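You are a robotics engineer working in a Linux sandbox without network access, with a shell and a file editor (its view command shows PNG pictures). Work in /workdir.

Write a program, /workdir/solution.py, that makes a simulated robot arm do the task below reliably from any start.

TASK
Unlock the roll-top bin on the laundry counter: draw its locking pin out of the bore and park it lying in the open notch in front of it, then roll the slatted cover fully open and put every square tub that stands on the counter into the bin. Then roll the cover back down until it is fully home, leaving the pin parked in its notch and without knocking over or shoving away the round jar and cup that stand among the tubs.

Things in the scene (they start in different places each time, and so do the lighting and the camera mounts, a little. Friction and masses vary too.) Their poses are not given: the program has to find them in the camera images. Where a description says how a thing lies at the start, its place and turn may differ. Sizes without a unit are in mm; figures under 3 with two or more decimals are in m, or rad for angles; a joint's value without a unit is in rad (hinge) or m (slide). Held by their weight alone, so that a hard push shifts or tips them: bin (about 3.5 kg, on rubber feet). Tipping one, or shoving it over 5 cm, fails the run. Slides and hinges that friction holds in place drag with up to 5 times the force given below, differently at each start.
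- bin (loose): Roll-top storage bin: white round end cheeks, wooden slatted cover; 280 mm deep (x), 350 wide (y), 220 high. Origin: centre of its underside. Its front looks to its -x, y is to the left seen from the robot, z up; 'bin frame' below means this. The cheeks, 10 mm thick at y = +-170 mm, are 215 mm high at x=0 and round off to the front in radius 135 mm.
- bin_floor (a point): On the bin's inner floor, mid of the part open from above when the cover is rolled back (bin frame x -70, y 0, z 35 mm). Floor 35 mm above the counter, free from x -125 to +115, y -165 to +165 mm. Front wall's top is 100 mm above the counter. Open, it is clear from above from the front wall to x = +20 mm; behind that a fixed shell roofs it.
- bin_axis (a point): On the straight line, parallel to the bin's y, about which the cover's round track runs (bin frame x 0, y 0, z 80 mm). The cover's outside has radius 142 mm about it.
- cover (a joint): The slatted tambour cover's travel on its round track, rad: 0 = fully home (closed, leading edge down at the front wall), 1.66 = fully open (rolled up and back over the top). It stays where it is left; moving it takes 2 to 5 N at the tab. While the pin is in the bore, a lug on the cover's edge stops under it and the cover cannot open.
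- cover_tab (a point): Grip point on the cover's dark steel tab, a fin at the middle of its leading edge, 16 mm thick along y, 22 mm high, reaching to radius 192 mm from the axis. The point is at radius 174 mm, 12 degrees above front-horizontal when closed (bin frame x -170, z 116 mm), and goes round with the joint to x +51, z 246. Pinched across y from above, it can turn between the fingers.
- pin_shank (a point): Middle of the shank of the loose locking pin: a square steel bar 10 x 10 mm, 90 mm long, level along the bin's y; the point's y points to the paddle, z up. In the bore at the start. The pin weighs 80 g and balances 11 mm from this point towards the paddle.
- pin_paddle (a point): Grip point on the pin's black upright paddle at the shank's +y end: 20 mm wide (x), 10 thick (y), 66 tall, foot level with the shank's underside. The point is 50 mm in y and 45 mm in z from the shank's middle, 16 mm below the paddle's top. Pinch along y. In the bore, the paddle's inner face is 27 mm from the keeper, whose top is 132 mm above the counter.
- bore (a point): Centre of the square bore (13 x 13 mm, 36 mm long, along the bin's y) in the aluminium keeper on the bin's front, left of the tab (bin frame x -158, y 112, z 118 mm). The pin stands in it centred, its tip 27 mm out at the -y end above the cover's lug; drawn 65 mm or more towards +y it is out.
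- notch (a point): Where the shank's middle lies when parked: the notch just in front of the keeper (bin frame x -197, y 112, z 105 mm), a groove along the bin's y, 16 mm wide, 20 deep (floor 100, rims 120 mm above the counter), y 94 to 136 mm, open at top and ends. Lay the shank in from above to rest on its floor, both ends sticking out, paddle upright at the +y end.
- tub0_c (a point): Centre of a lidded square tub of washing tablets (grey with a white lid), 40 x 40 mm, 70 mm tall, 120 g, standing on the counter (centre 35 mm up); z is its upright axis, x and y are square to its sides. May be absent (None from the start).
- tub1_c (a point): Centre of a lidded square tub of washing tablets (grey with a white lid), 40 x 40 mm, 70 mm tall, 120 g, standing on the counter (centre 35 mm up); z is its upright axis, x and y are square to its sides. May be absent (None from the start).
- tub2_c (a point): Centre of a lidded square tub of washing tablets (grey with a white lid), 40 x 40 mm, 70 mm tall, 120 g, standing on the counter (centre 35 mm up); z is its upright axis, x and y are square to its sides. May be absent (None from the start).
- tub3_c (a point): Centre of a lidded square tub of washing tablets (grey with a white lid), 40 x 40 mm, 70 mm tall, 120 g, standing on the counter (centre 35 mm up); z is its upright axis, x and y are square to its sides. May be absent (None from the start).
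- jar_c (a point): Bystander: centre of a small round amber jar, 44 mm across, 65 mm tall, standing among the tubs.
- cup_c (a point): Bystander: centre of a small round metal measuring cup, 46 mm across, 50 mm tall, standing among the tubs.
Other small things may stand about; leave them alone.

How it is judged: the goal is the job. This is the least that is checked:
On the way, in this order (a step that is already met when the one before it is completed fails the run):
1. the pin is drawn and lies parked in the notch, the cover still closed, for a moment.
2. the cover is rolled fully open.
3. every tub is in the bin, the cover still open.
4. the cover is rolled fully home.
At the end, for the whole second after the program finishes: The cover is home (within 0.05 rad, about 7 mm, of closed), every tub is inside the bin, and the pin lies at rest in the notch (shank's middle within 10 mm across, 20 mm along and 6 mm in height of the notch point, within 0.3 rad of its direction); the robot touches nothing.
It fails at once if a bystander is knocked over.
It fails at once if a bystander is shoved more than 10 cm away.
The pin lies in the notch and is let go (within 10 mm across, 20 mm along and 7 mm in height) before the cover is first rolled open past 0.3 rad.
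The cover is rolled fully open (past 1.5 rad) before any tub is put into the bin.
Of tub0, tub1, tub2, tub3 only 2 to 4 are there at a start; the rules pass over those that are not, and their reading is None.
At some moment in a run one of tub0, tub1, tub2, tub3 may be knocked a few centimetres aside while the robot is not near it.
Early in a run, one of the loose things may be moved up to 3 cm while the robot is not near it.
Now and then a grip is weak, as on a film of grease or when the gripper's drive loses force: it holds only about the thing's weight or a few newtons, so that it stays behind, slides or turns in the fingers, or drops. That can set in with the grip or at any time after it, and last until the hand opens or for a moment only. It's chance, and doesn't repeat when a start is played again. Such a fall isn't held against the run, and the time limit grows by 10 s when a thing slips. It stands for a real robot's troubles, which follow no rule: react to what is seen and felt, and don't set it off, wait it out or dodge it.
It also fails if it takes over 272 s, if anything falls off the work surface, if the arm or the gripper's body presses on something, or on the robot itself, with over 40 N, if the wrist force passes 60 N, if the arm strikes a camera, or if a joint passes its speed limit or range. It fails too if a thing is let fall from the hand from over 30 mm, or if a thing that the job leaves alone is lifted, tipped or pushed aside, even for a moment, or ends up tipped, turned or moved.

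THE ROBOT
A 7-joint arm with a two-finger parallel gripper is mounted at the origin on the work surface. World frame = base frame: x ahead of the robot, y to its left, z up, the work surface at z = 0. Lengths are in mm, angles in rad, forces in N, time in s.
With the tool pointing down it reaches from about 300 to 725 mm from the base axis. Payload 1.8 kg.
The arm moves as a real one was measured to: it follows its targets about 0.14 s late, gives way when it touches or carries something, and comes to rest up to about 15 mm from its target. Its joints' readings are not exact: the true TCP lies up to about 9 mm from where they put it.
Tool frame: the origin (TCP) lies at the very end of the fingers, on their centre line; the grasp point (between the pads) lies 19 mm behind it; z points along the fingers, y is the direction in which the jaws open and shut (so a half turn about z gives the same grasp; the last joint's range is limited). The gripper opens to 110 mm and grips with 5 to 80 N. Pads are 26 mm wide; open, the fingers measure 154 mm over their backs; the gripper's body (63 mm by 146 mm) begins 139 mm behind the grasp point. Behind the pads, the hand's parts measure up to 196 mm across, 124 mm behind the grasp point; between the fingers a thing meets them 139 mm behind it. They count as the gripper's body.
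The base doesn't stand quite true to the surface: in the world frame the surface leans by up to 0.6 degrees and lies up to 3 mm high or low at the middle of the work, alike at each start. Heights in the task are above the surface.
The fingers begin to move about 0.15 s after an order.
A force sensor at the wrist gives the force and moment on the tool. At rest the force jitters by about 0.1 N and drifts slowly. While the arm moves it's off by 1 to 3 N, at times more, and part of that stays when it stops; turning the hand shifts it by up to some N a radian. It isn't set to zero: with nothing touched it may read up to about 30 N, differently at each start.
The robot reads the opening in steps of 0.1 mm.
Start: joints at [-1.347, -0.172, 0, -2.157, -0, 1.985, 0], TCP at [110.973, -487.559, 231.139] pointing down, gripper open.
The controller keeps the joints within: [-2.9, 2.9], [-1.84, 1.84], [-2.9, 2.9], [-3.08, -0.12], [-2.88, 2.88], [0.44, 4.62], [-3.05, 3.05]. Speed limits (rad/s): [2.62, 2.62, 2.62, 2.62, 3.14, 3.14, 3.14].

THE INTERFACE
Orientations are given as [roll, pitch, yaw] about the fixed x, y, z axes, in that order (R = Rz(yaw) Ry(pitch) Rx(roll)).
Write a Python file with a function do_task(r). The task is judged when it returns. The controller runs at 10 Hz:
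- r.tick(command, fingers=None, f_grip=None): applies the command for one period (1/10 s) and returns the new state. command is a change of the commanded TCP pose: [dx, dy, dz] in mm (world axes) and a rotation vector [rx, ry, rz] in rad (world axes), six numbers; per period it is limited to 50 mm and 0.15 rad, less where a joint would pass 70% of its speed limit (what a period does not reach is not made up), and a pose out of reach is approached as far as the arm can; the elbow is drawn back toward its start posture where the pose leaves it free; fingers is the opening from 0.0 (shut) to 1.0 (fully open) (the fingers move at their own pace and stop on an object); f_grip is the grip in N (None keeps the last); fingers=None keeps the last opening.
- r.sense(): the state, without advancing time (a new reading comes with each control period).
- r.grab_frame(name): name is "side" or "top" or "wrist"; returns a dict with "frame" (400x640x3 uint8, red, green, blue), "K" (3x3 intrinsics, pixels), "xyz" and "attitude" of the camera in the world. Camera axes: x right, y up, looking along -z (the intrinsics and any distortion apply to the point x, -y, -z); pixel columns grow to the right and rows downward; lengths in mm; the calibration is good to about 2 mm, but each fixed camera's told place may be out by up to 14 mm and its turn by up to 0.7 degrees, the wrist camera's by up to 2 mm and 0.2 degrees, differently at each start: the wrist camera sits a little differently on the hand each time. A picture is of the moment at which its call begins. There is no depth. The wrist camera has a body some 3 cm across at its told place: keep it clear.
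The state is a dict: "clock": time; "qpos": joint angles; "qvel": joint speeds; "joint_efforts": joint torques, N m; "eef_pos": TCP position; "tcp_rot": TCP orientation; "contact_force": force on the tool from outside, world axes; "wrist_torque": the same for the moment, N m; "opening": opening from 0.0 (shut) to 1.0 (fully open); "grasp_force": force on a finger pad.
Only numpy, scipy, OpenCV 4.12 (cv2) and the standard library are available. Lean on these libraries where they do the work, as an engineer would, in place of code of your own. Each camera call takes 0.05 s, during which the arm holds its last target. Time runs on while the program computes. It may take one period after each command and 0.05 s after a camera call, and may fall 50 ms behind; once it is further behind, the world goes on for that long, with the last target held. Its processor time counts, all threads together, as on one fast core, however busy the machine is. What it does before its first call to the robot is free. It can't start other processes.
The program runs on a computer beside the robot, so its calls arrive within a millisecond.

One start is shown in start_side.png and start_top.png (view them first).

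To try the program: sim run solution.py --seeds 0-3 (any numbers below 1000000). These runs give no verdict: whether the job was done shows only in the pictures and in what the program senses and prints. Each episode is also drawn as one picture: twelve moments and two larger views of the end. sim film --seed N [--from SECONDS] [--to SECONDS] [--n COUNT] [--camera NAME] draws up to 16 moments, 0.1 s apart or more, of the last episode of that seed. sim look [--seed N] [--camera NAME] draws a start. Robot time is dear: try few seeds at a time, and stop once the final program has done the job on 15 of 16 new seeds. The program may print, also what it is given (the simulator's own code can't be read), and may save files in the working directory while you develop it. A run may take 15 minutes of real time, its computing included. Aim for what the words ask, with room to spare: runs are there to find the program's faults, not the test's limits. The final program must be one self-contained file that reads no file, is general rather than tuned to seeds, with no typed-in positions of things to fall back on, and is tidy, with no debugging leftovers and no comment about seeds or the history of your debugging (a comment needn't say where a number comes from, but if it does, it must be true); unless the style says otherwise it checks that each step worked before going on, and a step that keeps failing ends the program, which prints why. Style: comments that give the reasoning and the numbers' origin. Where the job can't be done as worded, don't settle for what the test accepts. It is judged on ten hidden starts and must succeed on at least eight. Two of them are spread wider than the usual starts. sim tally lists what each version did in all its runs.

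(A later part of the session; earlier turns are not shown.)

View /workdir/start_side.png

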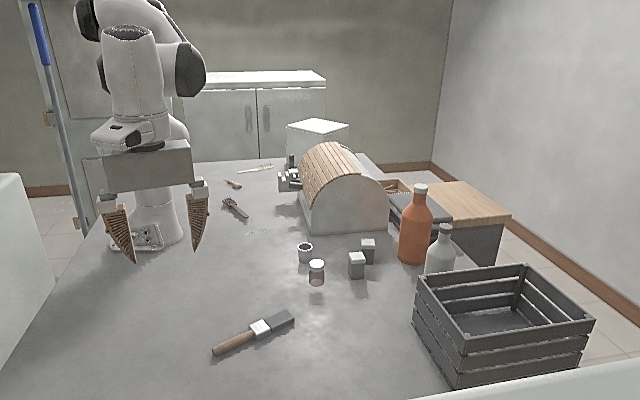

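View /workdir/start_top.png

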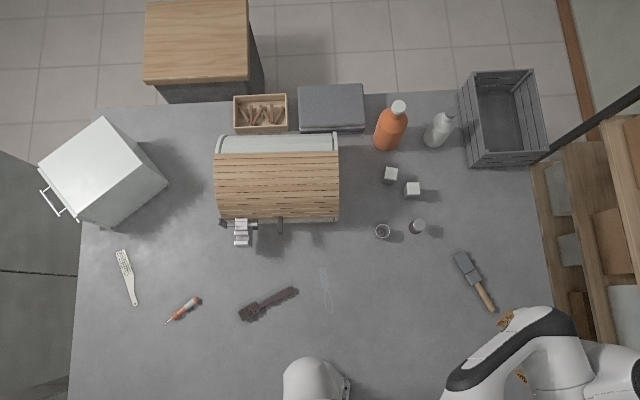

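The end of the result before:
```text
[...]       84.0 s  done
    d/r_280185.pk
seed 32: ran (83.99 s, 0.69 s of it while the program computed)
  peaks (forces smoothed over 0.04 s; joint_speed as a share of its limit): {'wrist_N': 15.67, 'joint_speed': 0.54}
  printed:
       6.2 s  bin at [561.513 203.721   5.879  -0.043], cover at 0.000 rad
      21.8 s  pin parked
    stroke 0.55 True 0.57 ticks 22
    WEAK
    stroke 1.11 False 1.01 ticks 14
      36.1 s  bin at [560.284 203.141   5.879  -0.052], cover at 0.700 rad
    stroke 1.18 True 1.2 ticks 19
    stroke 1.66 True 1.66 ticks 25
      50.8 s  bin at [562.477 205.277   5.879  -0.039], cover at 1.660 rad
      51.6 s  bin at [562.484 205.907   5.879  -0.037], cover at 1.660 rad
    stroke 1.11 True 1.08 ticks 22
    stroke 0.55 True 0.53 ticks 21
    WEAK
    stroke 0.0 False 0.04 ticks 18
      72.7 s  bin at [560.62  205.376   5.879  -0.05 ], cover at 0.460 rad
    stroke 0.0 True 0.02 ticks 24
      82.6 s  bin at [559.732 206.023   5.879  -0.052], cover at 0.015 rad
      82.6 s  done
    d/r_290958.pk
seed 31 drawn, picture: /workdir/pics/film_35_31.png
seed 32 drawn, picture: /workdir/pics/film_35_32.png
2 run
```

```bash
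cd /workdir && sim run solution.py --seeds 100-107
```

```text
seed 100: ran (124.11 s, 3.41 s of it while the program computed)
  peaks (forces smoothed over 0.04 s; joint_speed as a share of its limit): {'wrist_N': 12.21, 'joint_speed': 0.67}
  printed:
       6.3 s  bin at [ 6.23444e+02  1.36631e+02  7.01600e+00 -1.12000e-01], cover at 0.000 rad
      22.6 s  pin parked
      44.4 s  bin at [ 6.24725e+02  1.37452e+02  7.01600e+00 -1.08000e-01], cover at 1.660 rad
      50.9 s  on the counter: upright tub, upright tub, jar, cup
      53.8 s  upright tub at [ 484. -362.], 65 mm of room
      74.1 s  upright tub at [ 551. -244.], 24 mm of room
      97.8 s  on the counter: jar, cup
     100.9 s  bin at [ 6.24769e+02  1.37104e+02  7.01600e+00 -1.09000e-01], cover at 1.660 rad
     122.6 s  bin at [ 6.22441e+02  1.37626e+02  7.01600e+00 -1.14000e-01], cover at 0.010 rad
     122.6 s  done
seed 101: ran (166.45 s, 4.9 s of it while the program computed)
  peaks (forces smoothed over 0.04 s; joint_speed as a share of its limit): {'wrist_N': 16.17, 'joint_speed': 0.59}
  printed:
       4.9 s  bin at [5.74565e+02 1.85601e+02 8.15900e+00 2.80000e-02], cover at 0.000 rad
      21.1 s  pin parked
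      42.7 s  bin at [5.75042e+02 1.86448e+02 8.15900e+00 2.60000e-02], cover at 1.660 rad
      49.6 s  on the counter: upright tub, upright tub, upright tub, upright tub, jar, cup
      53.7 s  upright tub at [ 374. -376.], 90 mm of room
      73.5 s  upright tub at [ 542. -143.], 44 mm of room
      93.5 s  upright tub at [ 542. -304.], 25 mm of room
     114.9 s  upright tub at [ 471. -245.], 25 mm of room
     138.7 s  on the counter: jar, cup
     142.3 s  bin at [5.75032e+02 1.86238e+02 8.15900e+00 2.60000e-02], cover at 1.660 rad
     164.9 s  bin at [5.73444e+02 1.87591e+02 8.15900e+00 2.40000e-02], cover at 0.010 rad
     164.9 s  done
seed 102: ran (124.04 s, 3.69 s of it while the program computed)
  peaks (forces smoothed over 0.04 s; joint_speed as a share of its limit): {'wrist_N': 15.21, 'joint_speed': 0.59}
  printed:
       4.7 s  bin at [ 6.22774e+02  7.58350e+01  3.51800e+00 -4.30000e-02], cover at 0.000 rad
      21.2 s  pin parked
      42.1 s  bin at [ 6.24469e+02  7.68470e+01  3.51800e+00 -4.20000e-02], cover at 1.655 rad
      48.3 s  on the counter: upright tub, upright tub, jar, cup
      52.1 s  upright tub at [ 536. -413.], 46 mm of room
      73.6 s  upright tub at [ 652. -333.], 26 mm of room
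      97.7 s  on the counter: jar, cup
     100.8 s  bin at [ 6.24296e+02  7.63970e+01  3.51800e+00 -4.50000e-02], cover at 1.655 rad
     122.6 s  bin at [ 6.23014e+02  7.67700e+01  3.51800e+00 -4.40000e-02], cover at 0.000 rad
     122.6 s  done
seed 103: ran (122.67 s, 5.28 s of it while the program computed)
  peaks (forces smoothed over 0.04 s; joint_speed as a share of its limit): {'wrist_N': 16.93, 'joint_speed': 0.54}
  printed:
       6.3 s  bin at [5.88985e+02 1.21797e+02 9.38900e+00 8.60000e-02], cover at 0.000 rad
      22.0 s  pin parked
      43.8 s  bin at [5.90712e+02 1.22358e+02 9.38900e+00 9.20000e-02], cover at 1.650 rad
      50.1 s  on the counter: upright tub, upright tub, jar, cup
      53.9 s  upright tub at [ 416. -329.], 65 mm of room
      72.7 s  upright tub at [ 506. -219.], 59 mm of room
      95.6 s  on the counter: jar, cup
      98.5 s  bin at [5.90652e+02 1.21894e+02 9.38900e+00 9.10000e-02], cover at 1.650 rad
     121.2 s  bin at [5.89049e+02 1.21843e+02 9.38900e+00 8.70000e-02], cover at 0.000 rad
     121.2 s  done
seed 104: ran (179.39 s, 6.09 s of it while the program computed)
  peaks (forces smoothed over 0.04 s; joint_speed as a share of its limit): {'wrist_N': 13.75, 'joint_speed': 0.62}
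  printed:
       6.1 s  bin at [ 5.74199e+02  2.06940e+02  6.96100e+00 -8.40000e-02], cover at 0.000 rad
      22.3 s  pin parked
      44.0 s  bin at [ 5.75283e+02  2.06943e+02  6.96100e+00 -8.30000e-02], cover at 1.660 rad
      51.1 s  on the counter: upright tub, upright tub, upright tub, jar, cup
      55.5 s  upright tub at [ 395. -339.], 65 mm of room
      60.2 s  that tub did not reach the bin
      66.3 s  on the counter: upright tub, upright tub, upright tub, jar, cup
      69.8 s  upright tub at [ 396. -337.], 59 mm of room
      90.2 s  upright tub at [ 531. -125.], 44 mm of room
      96.8 s  that tub did not reach the bin
     103.7 s  on the counter: upright tub, upright tub, jar, cup
     106.2 s  upright tub at [ 532. -125.], 45 mm of room
     126.6 s  upright tub at [ 538. -347.], 40 mm of room
     153.3 s  on the counter: jar, cup
     156.3 s  bin at [ 5.75211e+02  2.06832e+02  6.96100e+00 -8.40000e-02], cover at 1.660 rad
     178.0 s  bin at [ 5.74239e+02  2.07901e+02  6.96100e+00 -8.30000e-02], cover at 0.000 rad
     178.0 s  done
seed 105: ran (121.23 s, 4.53 s of it while the program computed)
  peaks (forces smoothed over 0.04 s; joint_speed as a share of its limit): {'wrist_N': 14.33, 'joint_speed': 0.58}
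  printed:
       6.4 s  bin at [6.2554e+02 5.7497e+01 4.6800e+00 6.0000e-03], cover at 0.000 rad
      22.1 s  pin parked
      44.0 s  bin at [6.27072e+02 5.80090e+01 4.68000e+00 1.10000e-02], cover at 1.660 rad
      50.0 s  on the counter: upright tub, upright tub, jar, cup
      53.9 s  upright tub at [ 444. -258.], 37 mm of room
      72.2 s  upright tub at [ 630. -210.], 19 mm of room
      94.9 s  on the counter: jar, cup
      97.6 s  bin at [6.27083e+02 5.77670e+01 4.68000e+00 1.20000e-02], cover at 1.660 rad
     119.9 s  bin at [6.25543e+02 5.72260e+01 4.68000e+00 9.00000e-03], cover at 0.000 rad
     119.9 s  done
seed 106: ran (163.79 s, 3.29 s of it while the program computed)
  peaks (forces smoothed over 0.04 s; joint_speed as a share of its limit): {'wrist_N': 13.16, 'joint_speed': 0.56}
  printed:
       5.4 s  bin at [ 6.02185e+02  1.14393e+02  5.87300e+00 -1.10000e-02], cover at 0.000 rad
      21.5 s  pin parked
      42.9 s  bin at [ 6.03597e+02  1.16147e+02  5.87300e+00 -6.00000e-03], cover at 1.660 rad
      49.3 s  on the counter: upright tub, upright tub, upright tub, upright tub, jar, cup
      53.8 s  upright tub at [ 543. -450.], 18 mm of room
      75.4 s  upright tub at [ 563. -406.], 67 mm of room
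      95.6 s  upright tub at [ 442. -141.], 16 mm of room
     114.8 s  upright tub at [ 488. -209.], 44 mm of room
     137.2 s  on the counter: cup, jar
     140.2 s  bin at [ 6.03572e+02  1.15764e+02  5.87300e+00 -7.00000e-03], cover at 1.660 rad
     162.4 s  bin at [ 6.02142e+02  1.16144e+02  5.87300e+00 -1.00000e-02], cover at 0.000 rad
     162.4 s  done
seed 107: ran (165.0 s, 4.65 s of it while the program computed)
  peaks (forces smoothed over 0.04 s; joint_speed as a share of its limit): {'wrist_N': 13.54, 'joint_speed': 0.55}
  printed:
       6.1 s  bin at [6.2568e+02 3.5699e+01 5.0360e+00 6.1000e-02], cover at 0.000 rad
      29.2 s  pin parked
      50.7 s  bin at [6.26613e+02 3.72610e+01 5.03600e+00 5.80000e-02], cover at 1.660 rad
      56.4 s  on the counter: upright tub, upright tub, upright tub, upright tub, jar, cup
      60.1 s  upright tub at [ 452. -480.], 30 mm of room
      80.1 s  upright tub at [ 414. -126.], 56 mm of room
      97.1 s  upright tub at [ 516. -255.], 36 mm of room
     116.5 s  upright tub at [ 523. -396.], 30 mm of room
     138.5 s  on the counter: jar, cup
     141.1 s  bin at [6.26523e+02 3.69680e+01 5.03600e+00 5.80000e-02], cover at 1.660 rad
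     163.6 s  bin at [6.2542e+02 3.7596e+01 5.0360e+00 5.7000e-02], cover at 0.000 rad
     163.6 s  done
seed 100 drawn, picture: /workdir/pics/film_43_100.png
seed 101 drawn, picture: /workdir/pics/film_43_101.png
seed 102 drawn, picture: /workdir/pics/film_43_102.png
seed 103 drawn, picture: /workdir/pics/film_43_103.png
seed 104 drawn, picture: /workdir/pics/film_43_104.png
seed 105 drawn, picture: /workdir/pics/film_43_105.png
seed 106 drawn, picture: /workdir/pics/film_43_106.png
seed 107 drawn, picture: /workdir/pics/film_43_107.png
8 run
```

View /workdir/pics/film_43_104.png

```bash
cd /workdir && sim film --seed 104 --from 55 --to 61 --n 12 --camera wrist; sim film --seed 104 --from 92 --to 98 --n 12 --camera side; sim film --seed 107 --from 9 --to 29 --n 16 --camera wrist
```

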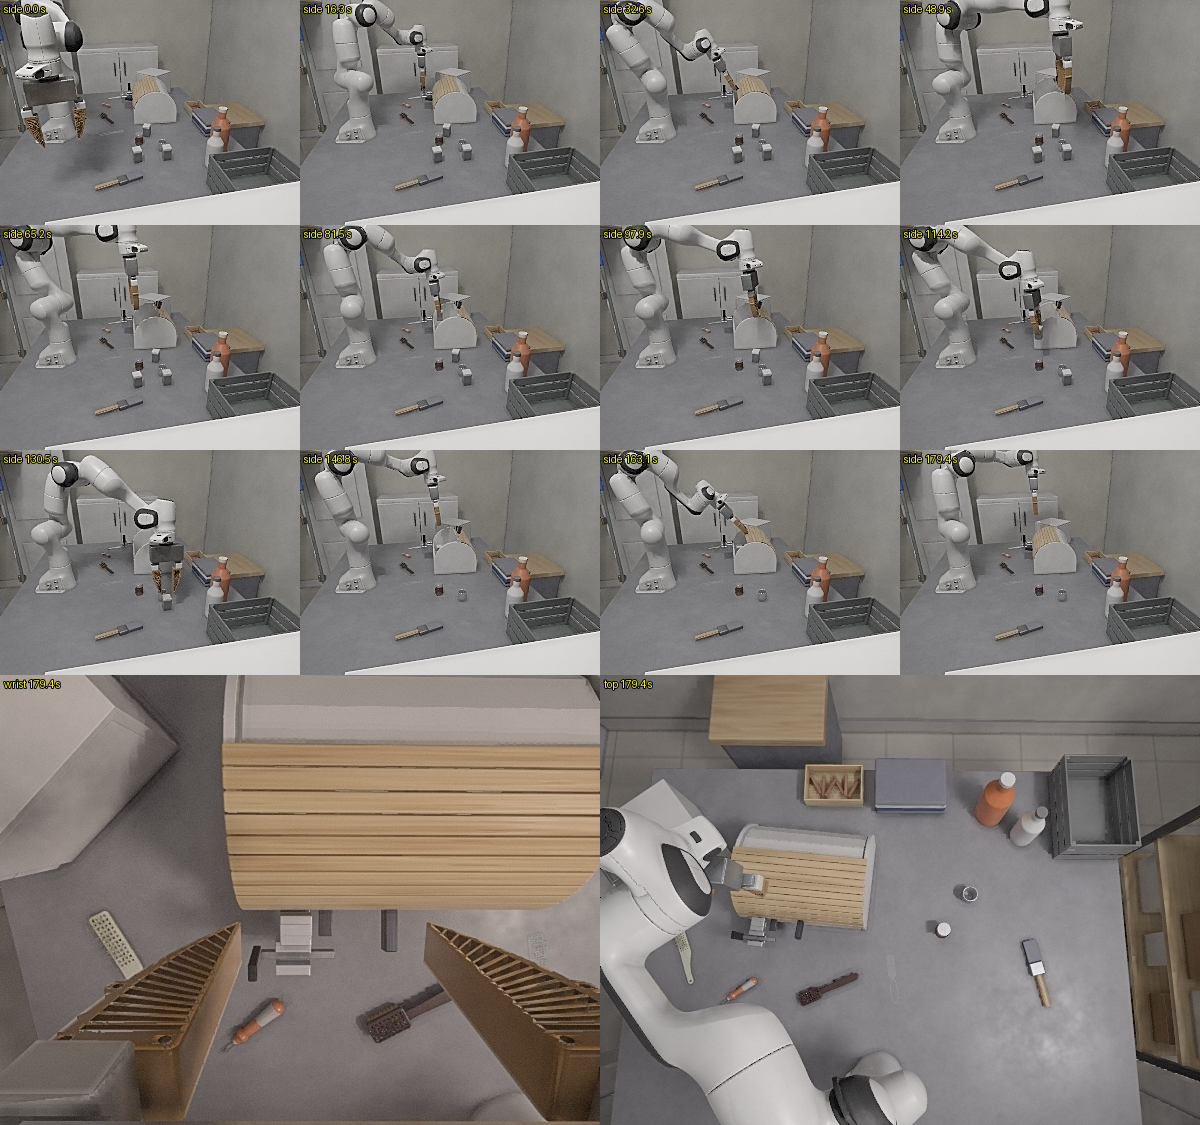

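```text
picture: /workdir/pics/part_1_104.png
picture: /workdir/pics/part_2_104.png
picture: /workdir/pics/part_3_107.png
```

View /workdir/pics/part_1_104.png

View /workdir/pics/part_2_104.png

View /workdir/pics/part_3_107.png

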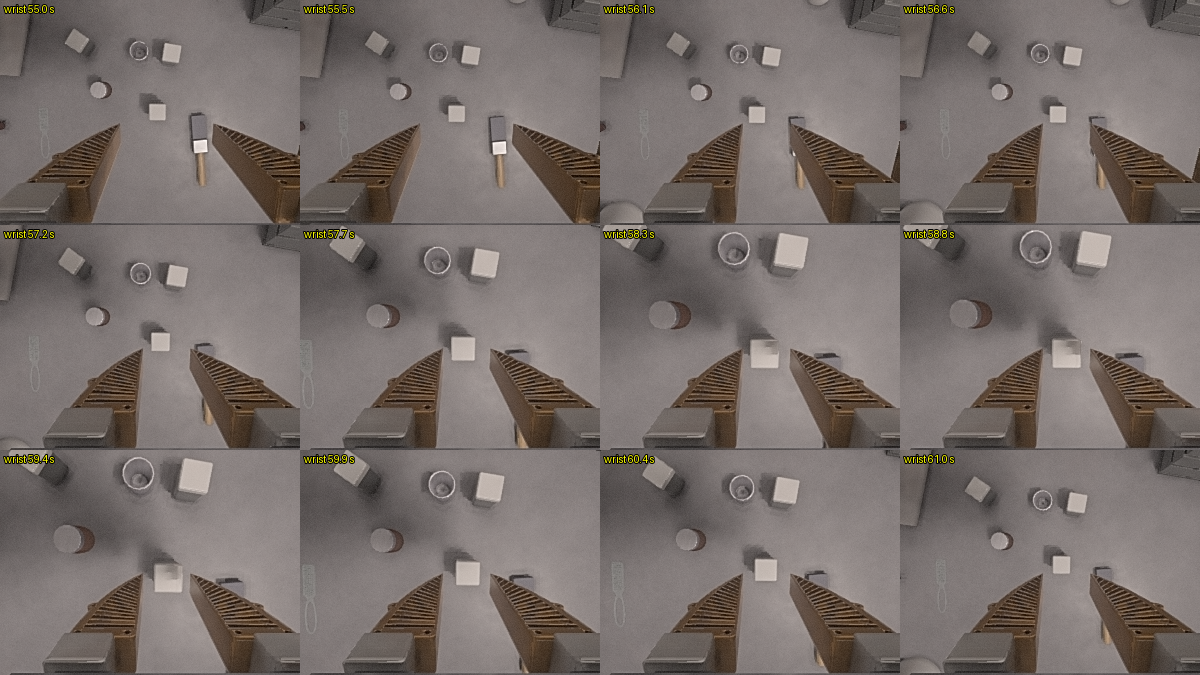

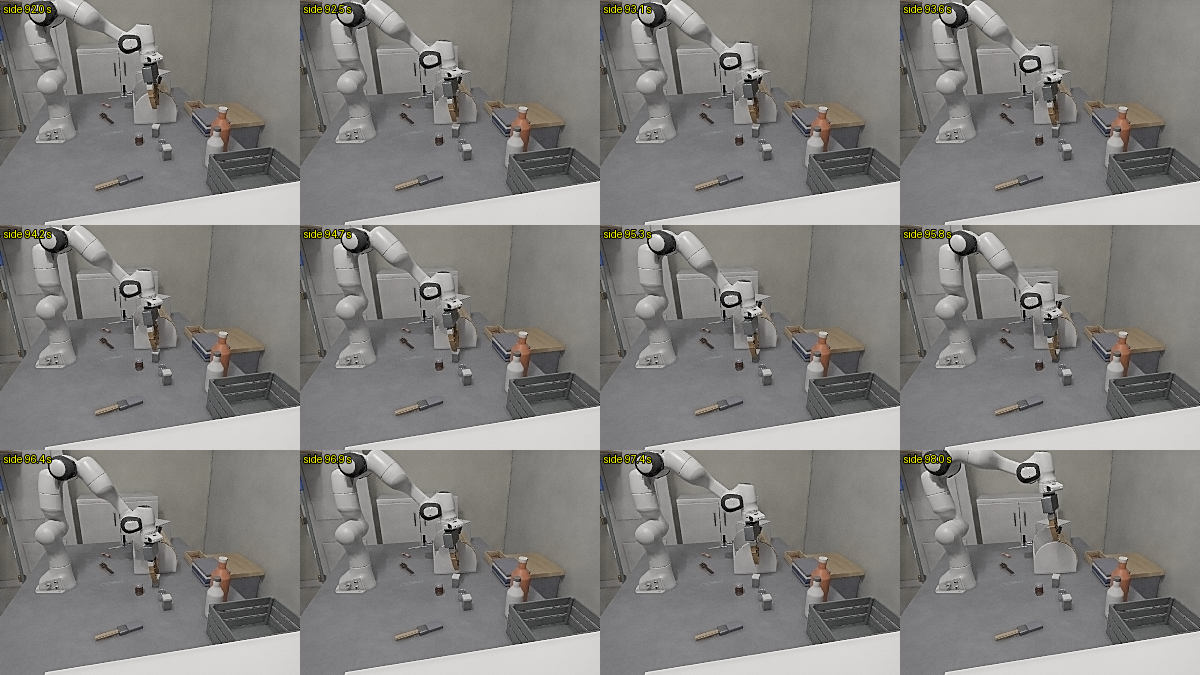

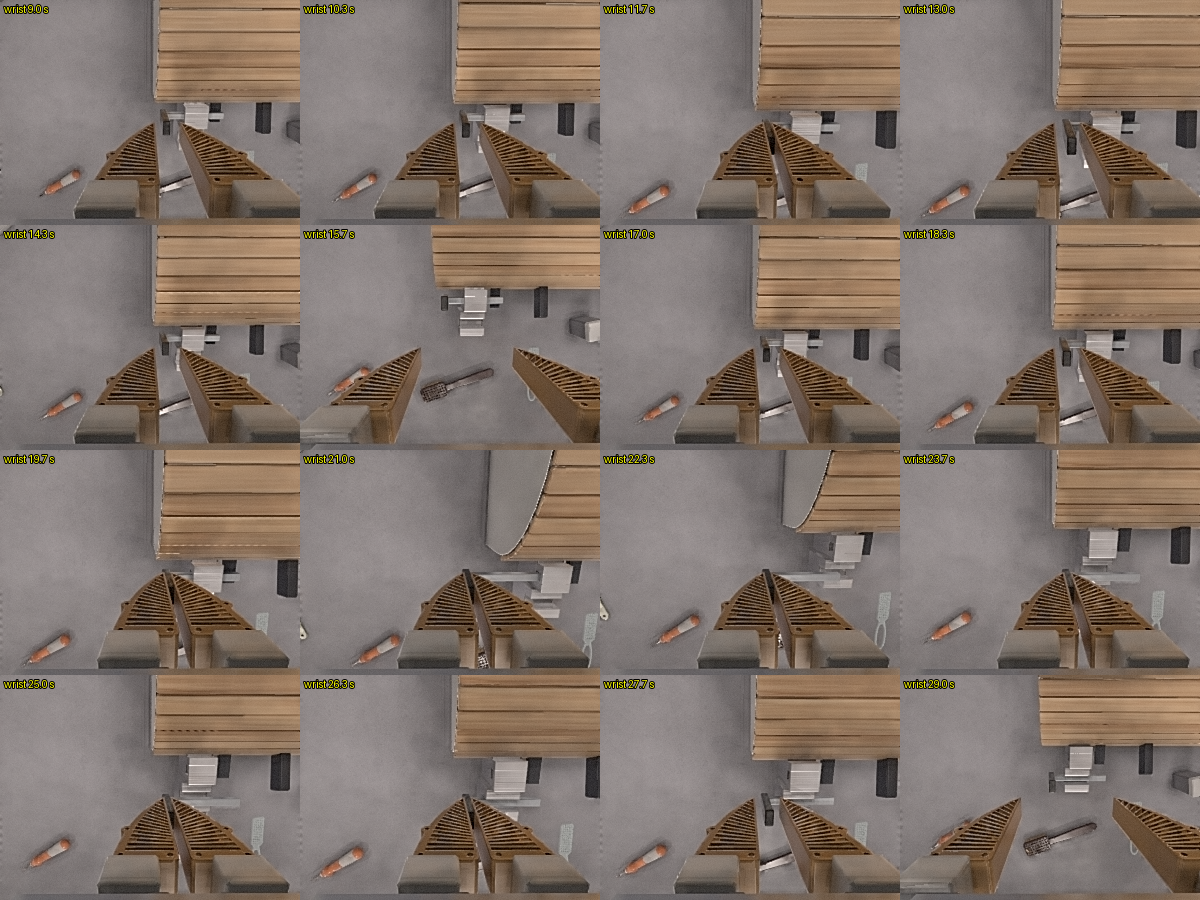

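```bash
cd /workdir && sim run solution.py --seeds 108-115
```

```text
seed 108: ran (164.58 s, 4.03 s of it while the program computed)
  peaks (forces smoothed over 0.04 s; joint_speed as a share of its limit): {'wrist_N': 15.34, 'joint_speed': 0.63}
  printed:
       5.1 s  bin at [ 6.17735e+02  1.18126e+02  4.48600e+00 -3.60000e-02], cover at 0.000 rad
      21.4 s  pin parked
      42.8 s  bin at [ 6.19403e+02  1.18866e+02  4.48600e+00 -3.50000e-02], cover at 1.660 rad
      49.2 s  on the counter: upright tub, upright tub, upright tub, upright tub, jar, cup
      53.2 s  upright tub at [ 507. -476.], 38 mm of room
      74.8 s  upright tub at [ 549. -365.], 26 mm of room
      93.8 s  upright tub at [ 464. -181.], 48 mm of room
     113.4 s  upright tub at [ 596. -257.], 25 mm of room
     138.4 s  on the counter: jar, cup
     141.5 s  bin at [ 6.19274e+02  1.18843e+02  4.48600e+00 -3.30000e-02], cover at 1.660 rad
     163.2 s  bin at [ 6.17734e+02  1.19266e+02  4.48600e+00 -3.60000e-02], cover at 0.000 rad
     163.2 s  done
seed 109: ran (191.78 s, 5.33 s of it while the program computed)
  peaks (forces smoothed over 0.04 s; joint_speed as a share of its limit): {'wrist_N': 14.06, 'joint_speed': 0.51}
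  printed:
       6.0 s  bin at [ 5.42748e+02  2.17007e+02  8.03700e+00 -3.70000e-02], cover at 0.000 rad
      21.8 s  pin parked
      43.4 s  bin at [ 5.43791e+02  2.16297e+02  8.03700e+00 -3.30000e-02], cover at 1.655 rad
      50.9 s  on the counter: upright tub, upright tub, upright tub, upright tub, jar, cup
      55.4 s  upright tub at [ 540. -421.], 59 mm of room
      78.1 s  upright tub at [ 483. -305.], 37 mm of room
      99.0 s  upright tub at [ 378. -352.], 33 mm of room
     120.6 s  upright tub at [ 667. -293.], 15 mm of room
     127.6 s  that tub did not reach the bin
     134.1 s  on the counter: upright tub, jar, cup
     137.5 s  upright tub at [ 667. -296.], 15 mm of room
     164.6 s  on the counter: jar, cup
     167.8 s  bin at [ 5.43898e+02  2.16119e+02  8.03700e+00 -3.30000e-02], cover at 1.655 rad
     190.4 s  bin at [ 5.42312e+02  2.16582e+02  8.03700e+00 -3.40000e-02], cover at 0.005 rad
     190.4 s  done
seed 110: ran (150.62 s, 4.22 s of it while the program computed)
  peaks (forces smoothed over 0.04 s; joint_speed as a share of its limit): {'wrist_N': 13.21, 'joint_speed': 0.66}
  printed:
       6.3 s  bin at [6.47097e+02 2.49656e+02 7.54000e+00 5.00000e-03], cover at 0.000 rad
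      23.2 s  pin parked
      45.4 s  bin at [6.48223e+02 2.49569e+02 7.54000e+00 7.00000e-03], cover at 1.655 rad
      52.6 s  on the counter: upright tub, upright tub, upright tub, jar, cup
      56.4 s  upright tub at [ 538. -109.], 54 mm of room
      77.4 s  upright tub at [ 600. -373.], 31 mm of room
      98.3 s  upright tub at [ 466. -235.], 22 mm of room
     123.0 s  on the counter: jar, cup
     126.2 s  bin at [6.48161e+02 2.49269e+02 7.54000e+00 6.00000e-03], cover at 1.655 rad
     149.2 s  bin at [6.47137e+02 2.50368e+02 7.54000e+00 5.00000e-03], cover at 0.000 rad
     149.2 s  done
seed 111: ran (122.42 s, 4.12 s of it while the program computed)
  peaks (forces smoothed over 0.04 s; joint_speed as a share of its limit): {'wrist_N': 9.86, 'joint_speed': 0.54}
  printed:
       5.5 s  bin at [6.25078e+02 5.37880e+01 6.33700e+00 4.30000e-02], cover at 0.000 rad
      21.4 s  pin parked
      42.9 s  bin at [6.26159e+02 5.45590e+01 6.33700e+00 4.20000e-02], cover at 1.660 rad
      48.6 s  on the counter: upright tub, upright tub, jar, cup
      52.6 s  upright tub at [ 568. -406.], 20 mm of room
      73.5 s  upright tub at [ 536. -362.], 22 mm of room
      96.5 s  on the counter: jar, cup
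      99.2 s  bin at [6.26117e+02 5.43620e+01 6.33700e+00 4.10000e-02], cover at 1.660 rad
     120.9 s  bin at [6.25012e+02 5.53750e+01 6.33700e+00 4.00000e-02], cover at 0.000 rad
     120.9 s  done
seed 112: ran (125.71 s, 3.36 s of it while the program computed)
  peaks (forces smoothed over 0.04 s; joint_speed as a share of its limit): {'wrist_N': 14.12, 'joint_speed': 0.68}
  printed:
       5.0 s  bin at [ 6.51030e+02  1.63467e+02  4.82100e+00 -1.10000e-01], cover at 0.000 rad
      21.8 s  pin parked
      43.2 s  bin at [ 6.52434e+02  1.64001e+02  4.82100e+00 -1.06000e-01], cover at 1.655 rad
      49.9 s  on the counter: upright tub, upright tub, cup, jar
      53.7 s  upright tub at [ 628. -341.], 73 mm of room
      75.4 s  upright tub at [ 470. -393.], 41 mm of room
      99.6 s  on the counter: jar, cup
     102.7 s  bin at [ 6.52059e+02  1.64044e+02  4.82100e+00 -1.06000e-01], cover at 1.660 rad
     124.2 s  bin at [ 6.50804e+02  1.63811e+02  4.82100e+00 -1.09000e-01], cover at 0.000 rad
     124.2 s  done
seed 113: ran (143.53 s, 3.58 s of it while the program computed)
  peaks (forces smoothed over 0.04 s; joint_speed as a share of its limit): {'wrist_N': 14.03, 'joint_speed': 0.51}
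  printed:
       5.1 s  bin at [5.90381e+02 1.35827e+02 7.30800e+00 2.80000e-02], cover at 0.000 rad
      21.3 s  pin parked
      42.7 s  bin at [5.91449e+02 1.36921e+02 7.30800e+00 3.10000e-02], cover at 1.660 rad
      49.2 s  on the counter: upright tub, upright tub, upright tub, jar, cup
      53.1 s  upright tub at [ 562. -451.], 71 mm of room
      74.1 s  upright tub at [ 441. -311.], 59 mm of room
      93.4 s  upright tub at [ 479. -157.], 34 mm of room
     116.9 s  on the counter: jar, cup
     119.9 s  bin at [5.91908e+02 1.36555e+02 7.30800e+00 3.20000e-02], cover at 1.660 rad
     142.2 s  bin at [5.90165e+02 1.37085e+02 7.30800e+00 2.80000e-02], cover at 0.000 rad
     142.2 s  done
seed 114: ran (147.56 s, 4.16 s of it while the program computed)
  peaks (forces smoothed over 0.04 s; joint_speed as a share of its limit): {'wrist_N': 14.63, 'joint_speed': 0.54}
  printed:
       5.7 s  bin at [5.91742e+02 1.10286e+02 3.80800e+00 4.90000e-02], cover at 0.000 rad
      21.4 s  pin parked
      43.4 s  bin at [5.93232e+02 1.11692e+02 3.80800e+00 5.20000e-02], cover at 1.660 rad
      50.0 s  on the counter: upright tub, upright tub, upright tub, jar, cup
      53.9 s  upright tub at [ 452. -494.], 59 mm of room
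      77.5 s  upright tub at [ 529. -382.], 35 mm of room
      96.9 s  upright tub at [ 547. -248.], 29 mm of room
     120.9 s  on the counter: jar, cup
     123.9 s  bin at [5.93105e+02 1.11246e+02 3.80800e+00 5.20000e-02], cover at 1.660 rad
     146.1 s  bin at [5.91535e+02 1.11198e+02 3.80800e+00 4.70000e-02], cover at 0.000 rad
     146.1 s  done
seed 115: ran (156.67 s, 4.77 s of it while the program computed)
  peaks (forces smoothed over 0.04 s; joint_speed as a share of its limit): {'wrist_N': 13.79, 'joint_speed': 0.55}
  printed:
       4.6 s  bin at [6.1705e+02 4.3604e+01 1.6480e+00 7.8000e-02], cover at 0.000 rad
      20.2 s  pin parked
      42.0 s  bin at [6.18363e+02 4.58600e+01 1.64800e+00 7.90000e-02], cover at 1.655 rad
      47.9 s  on the counter: upright tub, upright tub, upright tub, upright tub, jar, cup
      52.4 s  upright tub at [ 347. -408.], 110 mm of room
      72.7 s  upright tub at [ 444. -266.], 37 mm of room
      90.6 s  upright tub at [ 569. -246.], 34 mm of room
     109.5 s  upright tub at [ 454. -186.], 21 mm of room
     130.3 s  on the counter: jar, cup
     132.9 s  bin at [6.18152e+02 4.53080e+01 1.64800e+00 7.70000e-02], cover at 1.660 rad
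     155.2 s  bin at [6.1649e+02 4.5014e+01 1.6480e+00 7.5000e-02], cover at 0.000 rad
     155.2 s  done
seed 108 drawn, picture: /workdir/pics/film_51_108.png
seed 109 drawn, picture: /workdir/pics/film_51_109.png
seed 110 drawn, picture: /workdir/pics/film_51_110.png
seed 111 drawn, picture: /workdir/pics/film_51_111.png
seed 112 drawn, picture: /workdir/pics/film_51_112.png
seed 113 drawn, picture: /workdir/pics/film_51_113.png
seed 114 drawn, picture: /workdir/pics/film_51_114.png
seed 115 drawn, picture: /workdir/pics/film_51_115.png
8 run
```

```bash
cd /workdir && cat > chk.py <<'EOF'
import cv2,glob,subprocess,numpy as np,re
T={100:100.8,101:142.2,102:100.7,103:98.4,104:156.2,105:97.5,106:140.1,107:141.0,108:141.4,109:167.7,110:126.1,111:99.1,112:102.6,113:119.8,114:123.8,115:132.8}
ends=[];ins=[]
for s,t in T.items():
    im=cv2.imread(glob.glob(f'pics/film_*_{s}.png')[0])[675:]
    w=im[150:400,150:480];tp=cv2.resize(im[20:400,680:1200],(342,250))
    e=np.hstack([w,tp]);cv2.putText(e,str(s),(5,20),0,.7,(0,255,255),2);ends.append(e)
    o=subprocess.run(f'sim film --seed {s} --from {t} --to {t+0.1} --n 1 --camera wrist',shell=True,capture_output=True,text=True).stdout
    p=cv2.imread(re.search(r'/workdir\S+png',o).group(0));print(s,p.shape)
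    ins.append(p)
for k in (0,1): cv2.imwrite(f'ends{k}.png',np.vstack([np.hstack(ends[i:i+2]) for i in range(8*k,8*k+8,2)]))
import pickle;pickle.dump(ins,open('ins.pk','wb'))
EOF
python3 chk.py; sim film --seed 109 --from 123 --to 128.5 --n 12 --camera wrist; sim tally | tail -30
```

```text
100 (450, 1200, 3)
101 (450, 1200, 3)
102 (450, 1200, 3)
103 (450, 1200, 3)
104 (450, 1200, 3)
105 (450, 1200, 3)
106 (450, 1200, 3)
107 (450, 1200, 3)
108 (450, 1200, 3)
109 (450, 1200, 3)
110 (450, 1200, 3)
111 (450, 1200, 3)
112 (450, 1200, 3)
113 (450, 1200, 3)
114 (450, 1200, 3)
115 (450, 1200, 3)
picture: /workdir/pics/part_20_109.png
versions 1-4: 4 runs
version 5, dev.py: 1 runs, on seeds 20; peak wrist force 18 N, highest fall 0 mm, largest shift of a thing to be left alone 0 mm
version 6, x.py: 1 runs, on seeds 20; peak wrist force 17 N, highest fall 105 mm, largest shift of a thing to be left alone 0 mm
version 7, dev.py: 4 runs, on seeds 0-3; peak wrist force 11 N, highest fall 0 mm, largest shift of a thing to be left alone 0 mm
version 8, x.py: 4 runs, on seeds 0-3; peak wrist force 4 N, highest fall 91 mm, largest shift of a thing to be left alone 0 mm
version 9, dev.py: 8 runs, on seeds 7-14; peak wrist force 24 N, highest fall 0 mm, largest shift of a thing to be left alone 0 mm
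version 10, x.py: 4 runs, on seeds 0-3; peak wrist force 5 N, highest fall 91 mm, largest shift of a thing to be left alone 0 mm
version 11, x.py: 1 runs, on seeds 3; peak wrist force 4 N, highest fall 25 mm, largest shift of a thing to be left alone 0 mm
version 12, dev.py: 2 runs, on seeds 12-13; peak wrist force 15 N, highest fall 0 mm, largest shift of a thing to be left alone 0 mm
version 13, x.py: 3 runs, on seeds 4-6; peak wrist force 15 N, highest fall 113 mm, largest shift of a thing to be left alone 0 mm
version 14, dev.py: 1 runs, on seeds 13; peak wrist force 12 N, highest fall 0 mm, largest shift of a thing to be left alone 0 mm
version 15, x.py: 2 runs, on seeds 31-32; peak wrist force 16 N, highest fall 0 mm, largest shift of a thing to be left alone 0 mm
version 16, solution.py as it stands: 16 runs, on seeds 100-115; peak wrist force 17 N, highest fall 0 mm, largest shift of a thing to be left alone 0 mm
```

```bash
cd /workdir && python3 -c "
import pickle,cv2,numpy as np
ins=pickle.load(open('ins.pk','rb'))
c=[cv2.resize(p[:,:600],(400,300)) for p in ins]
for i,x in enumerate(c): cv2.putText(x,str(100+i),(340,20),0,.7,(0,255,255),2)
cv2.imwrite('ins.png',np.vstack([np.hstack(c[i:i+4]) for i in range(0,16,4)]))"
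```

View /workdir/ins.png

View /workdir/ends0.png

View /workdir/ends1.png

View /workdir/pics/part_20_109.png

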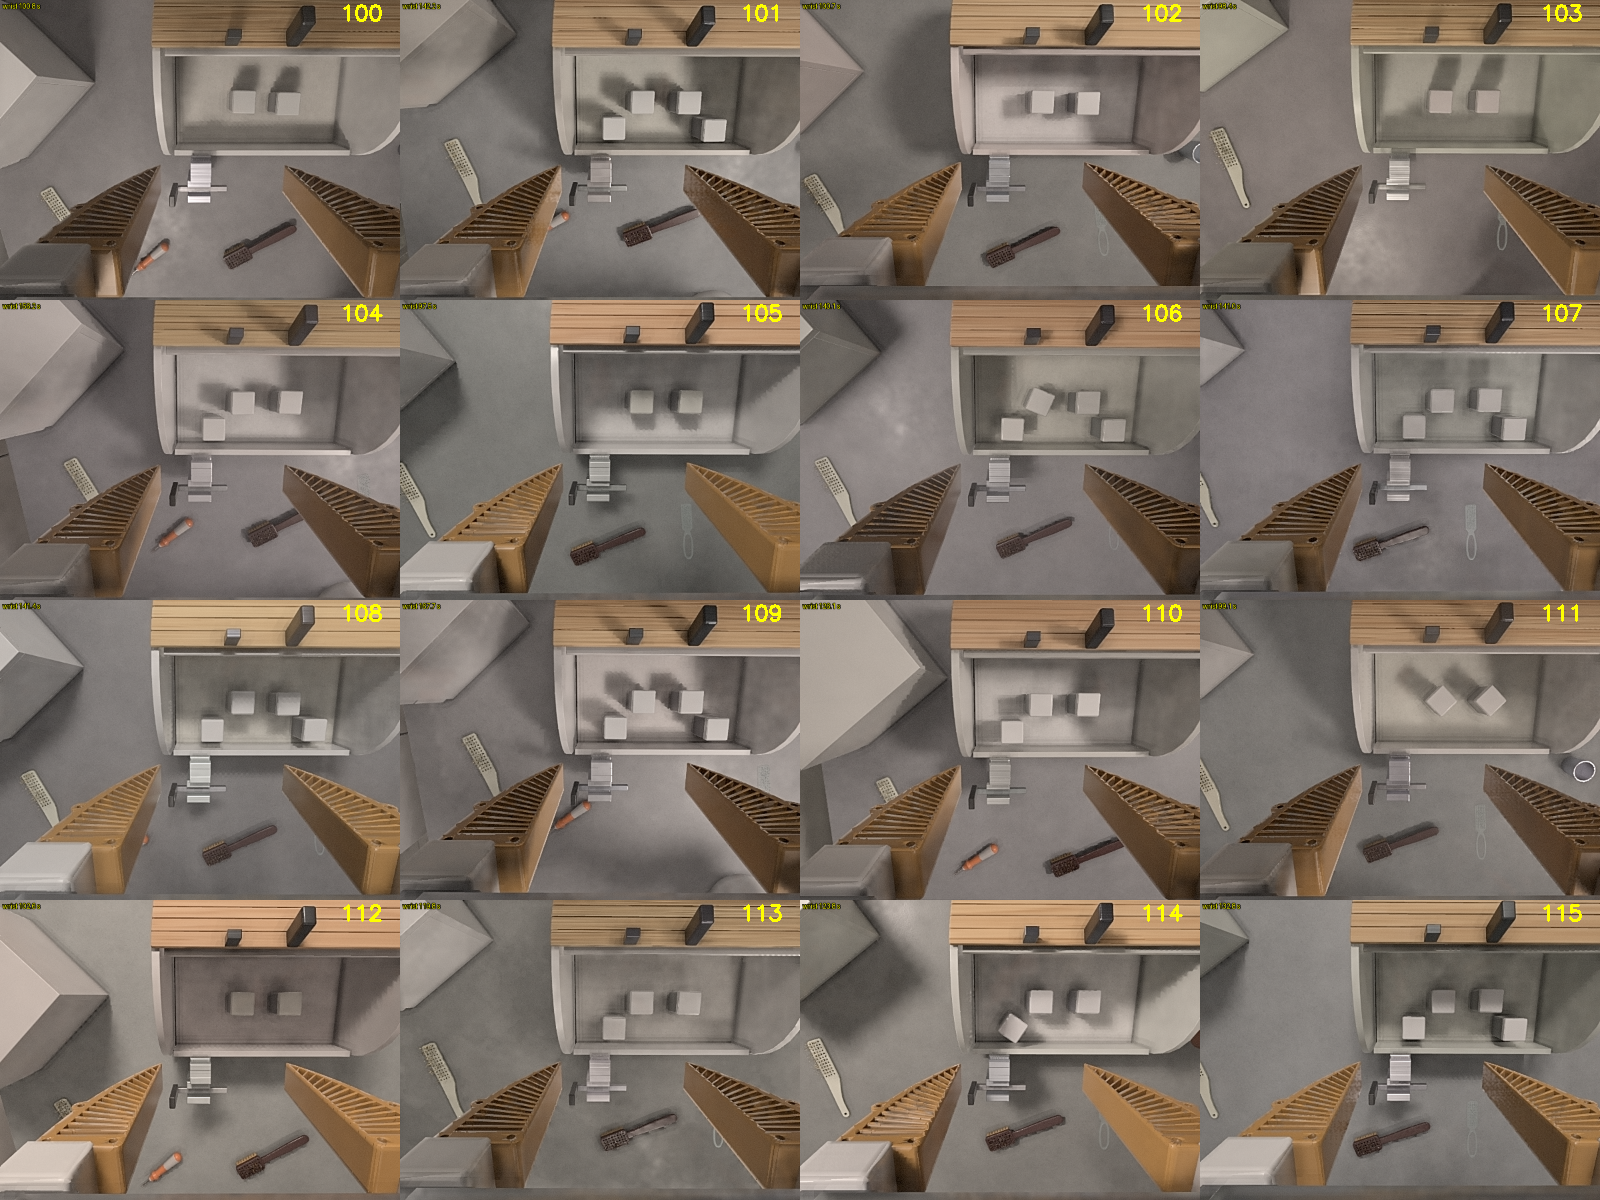

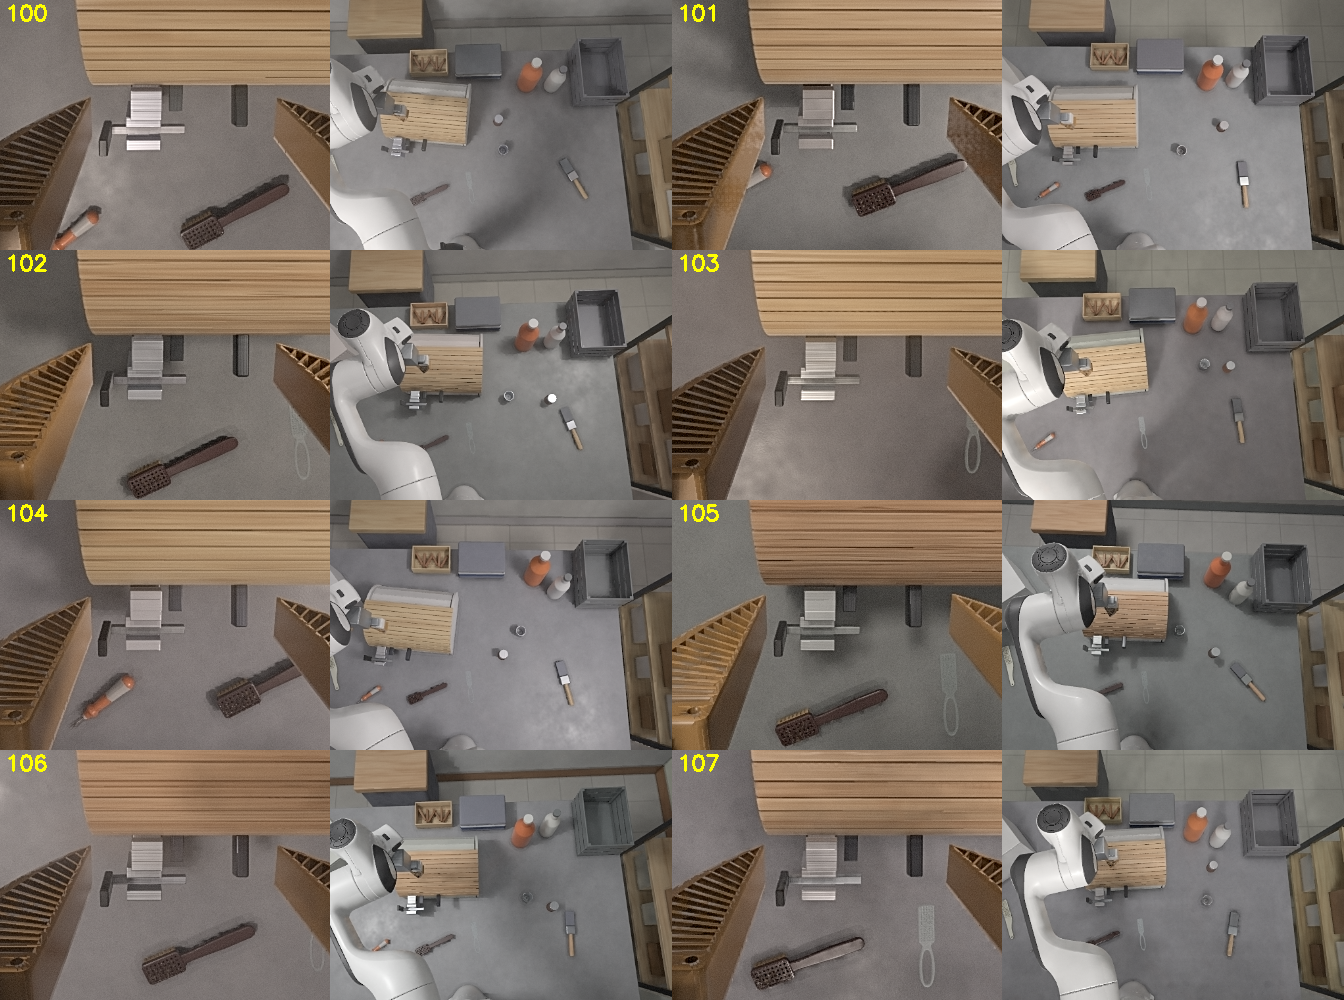

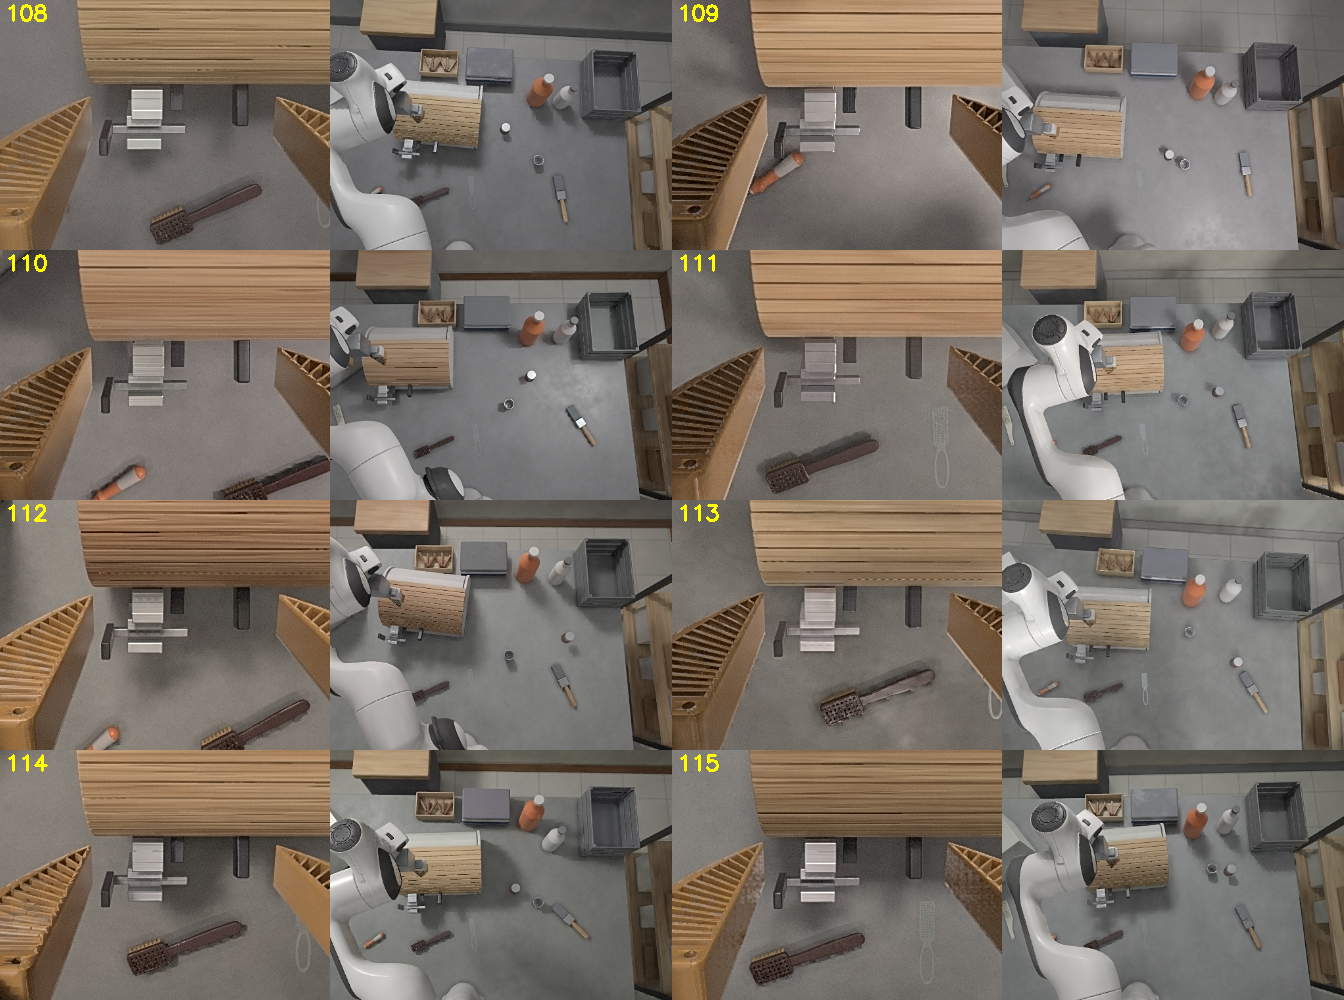

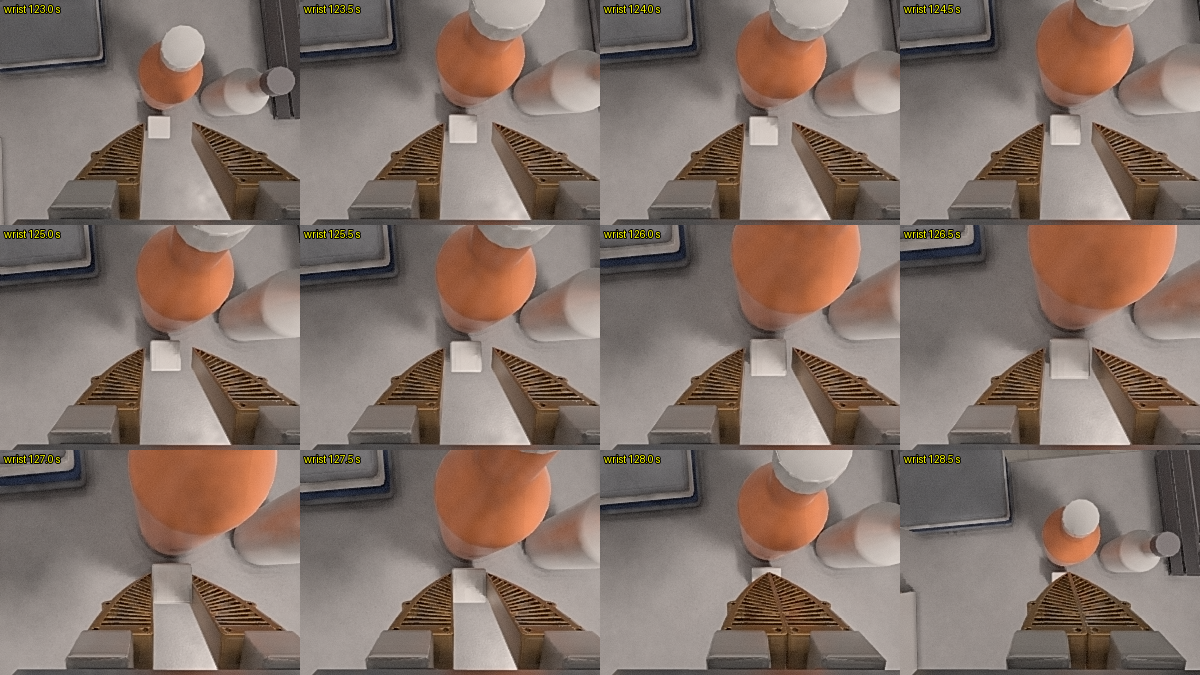

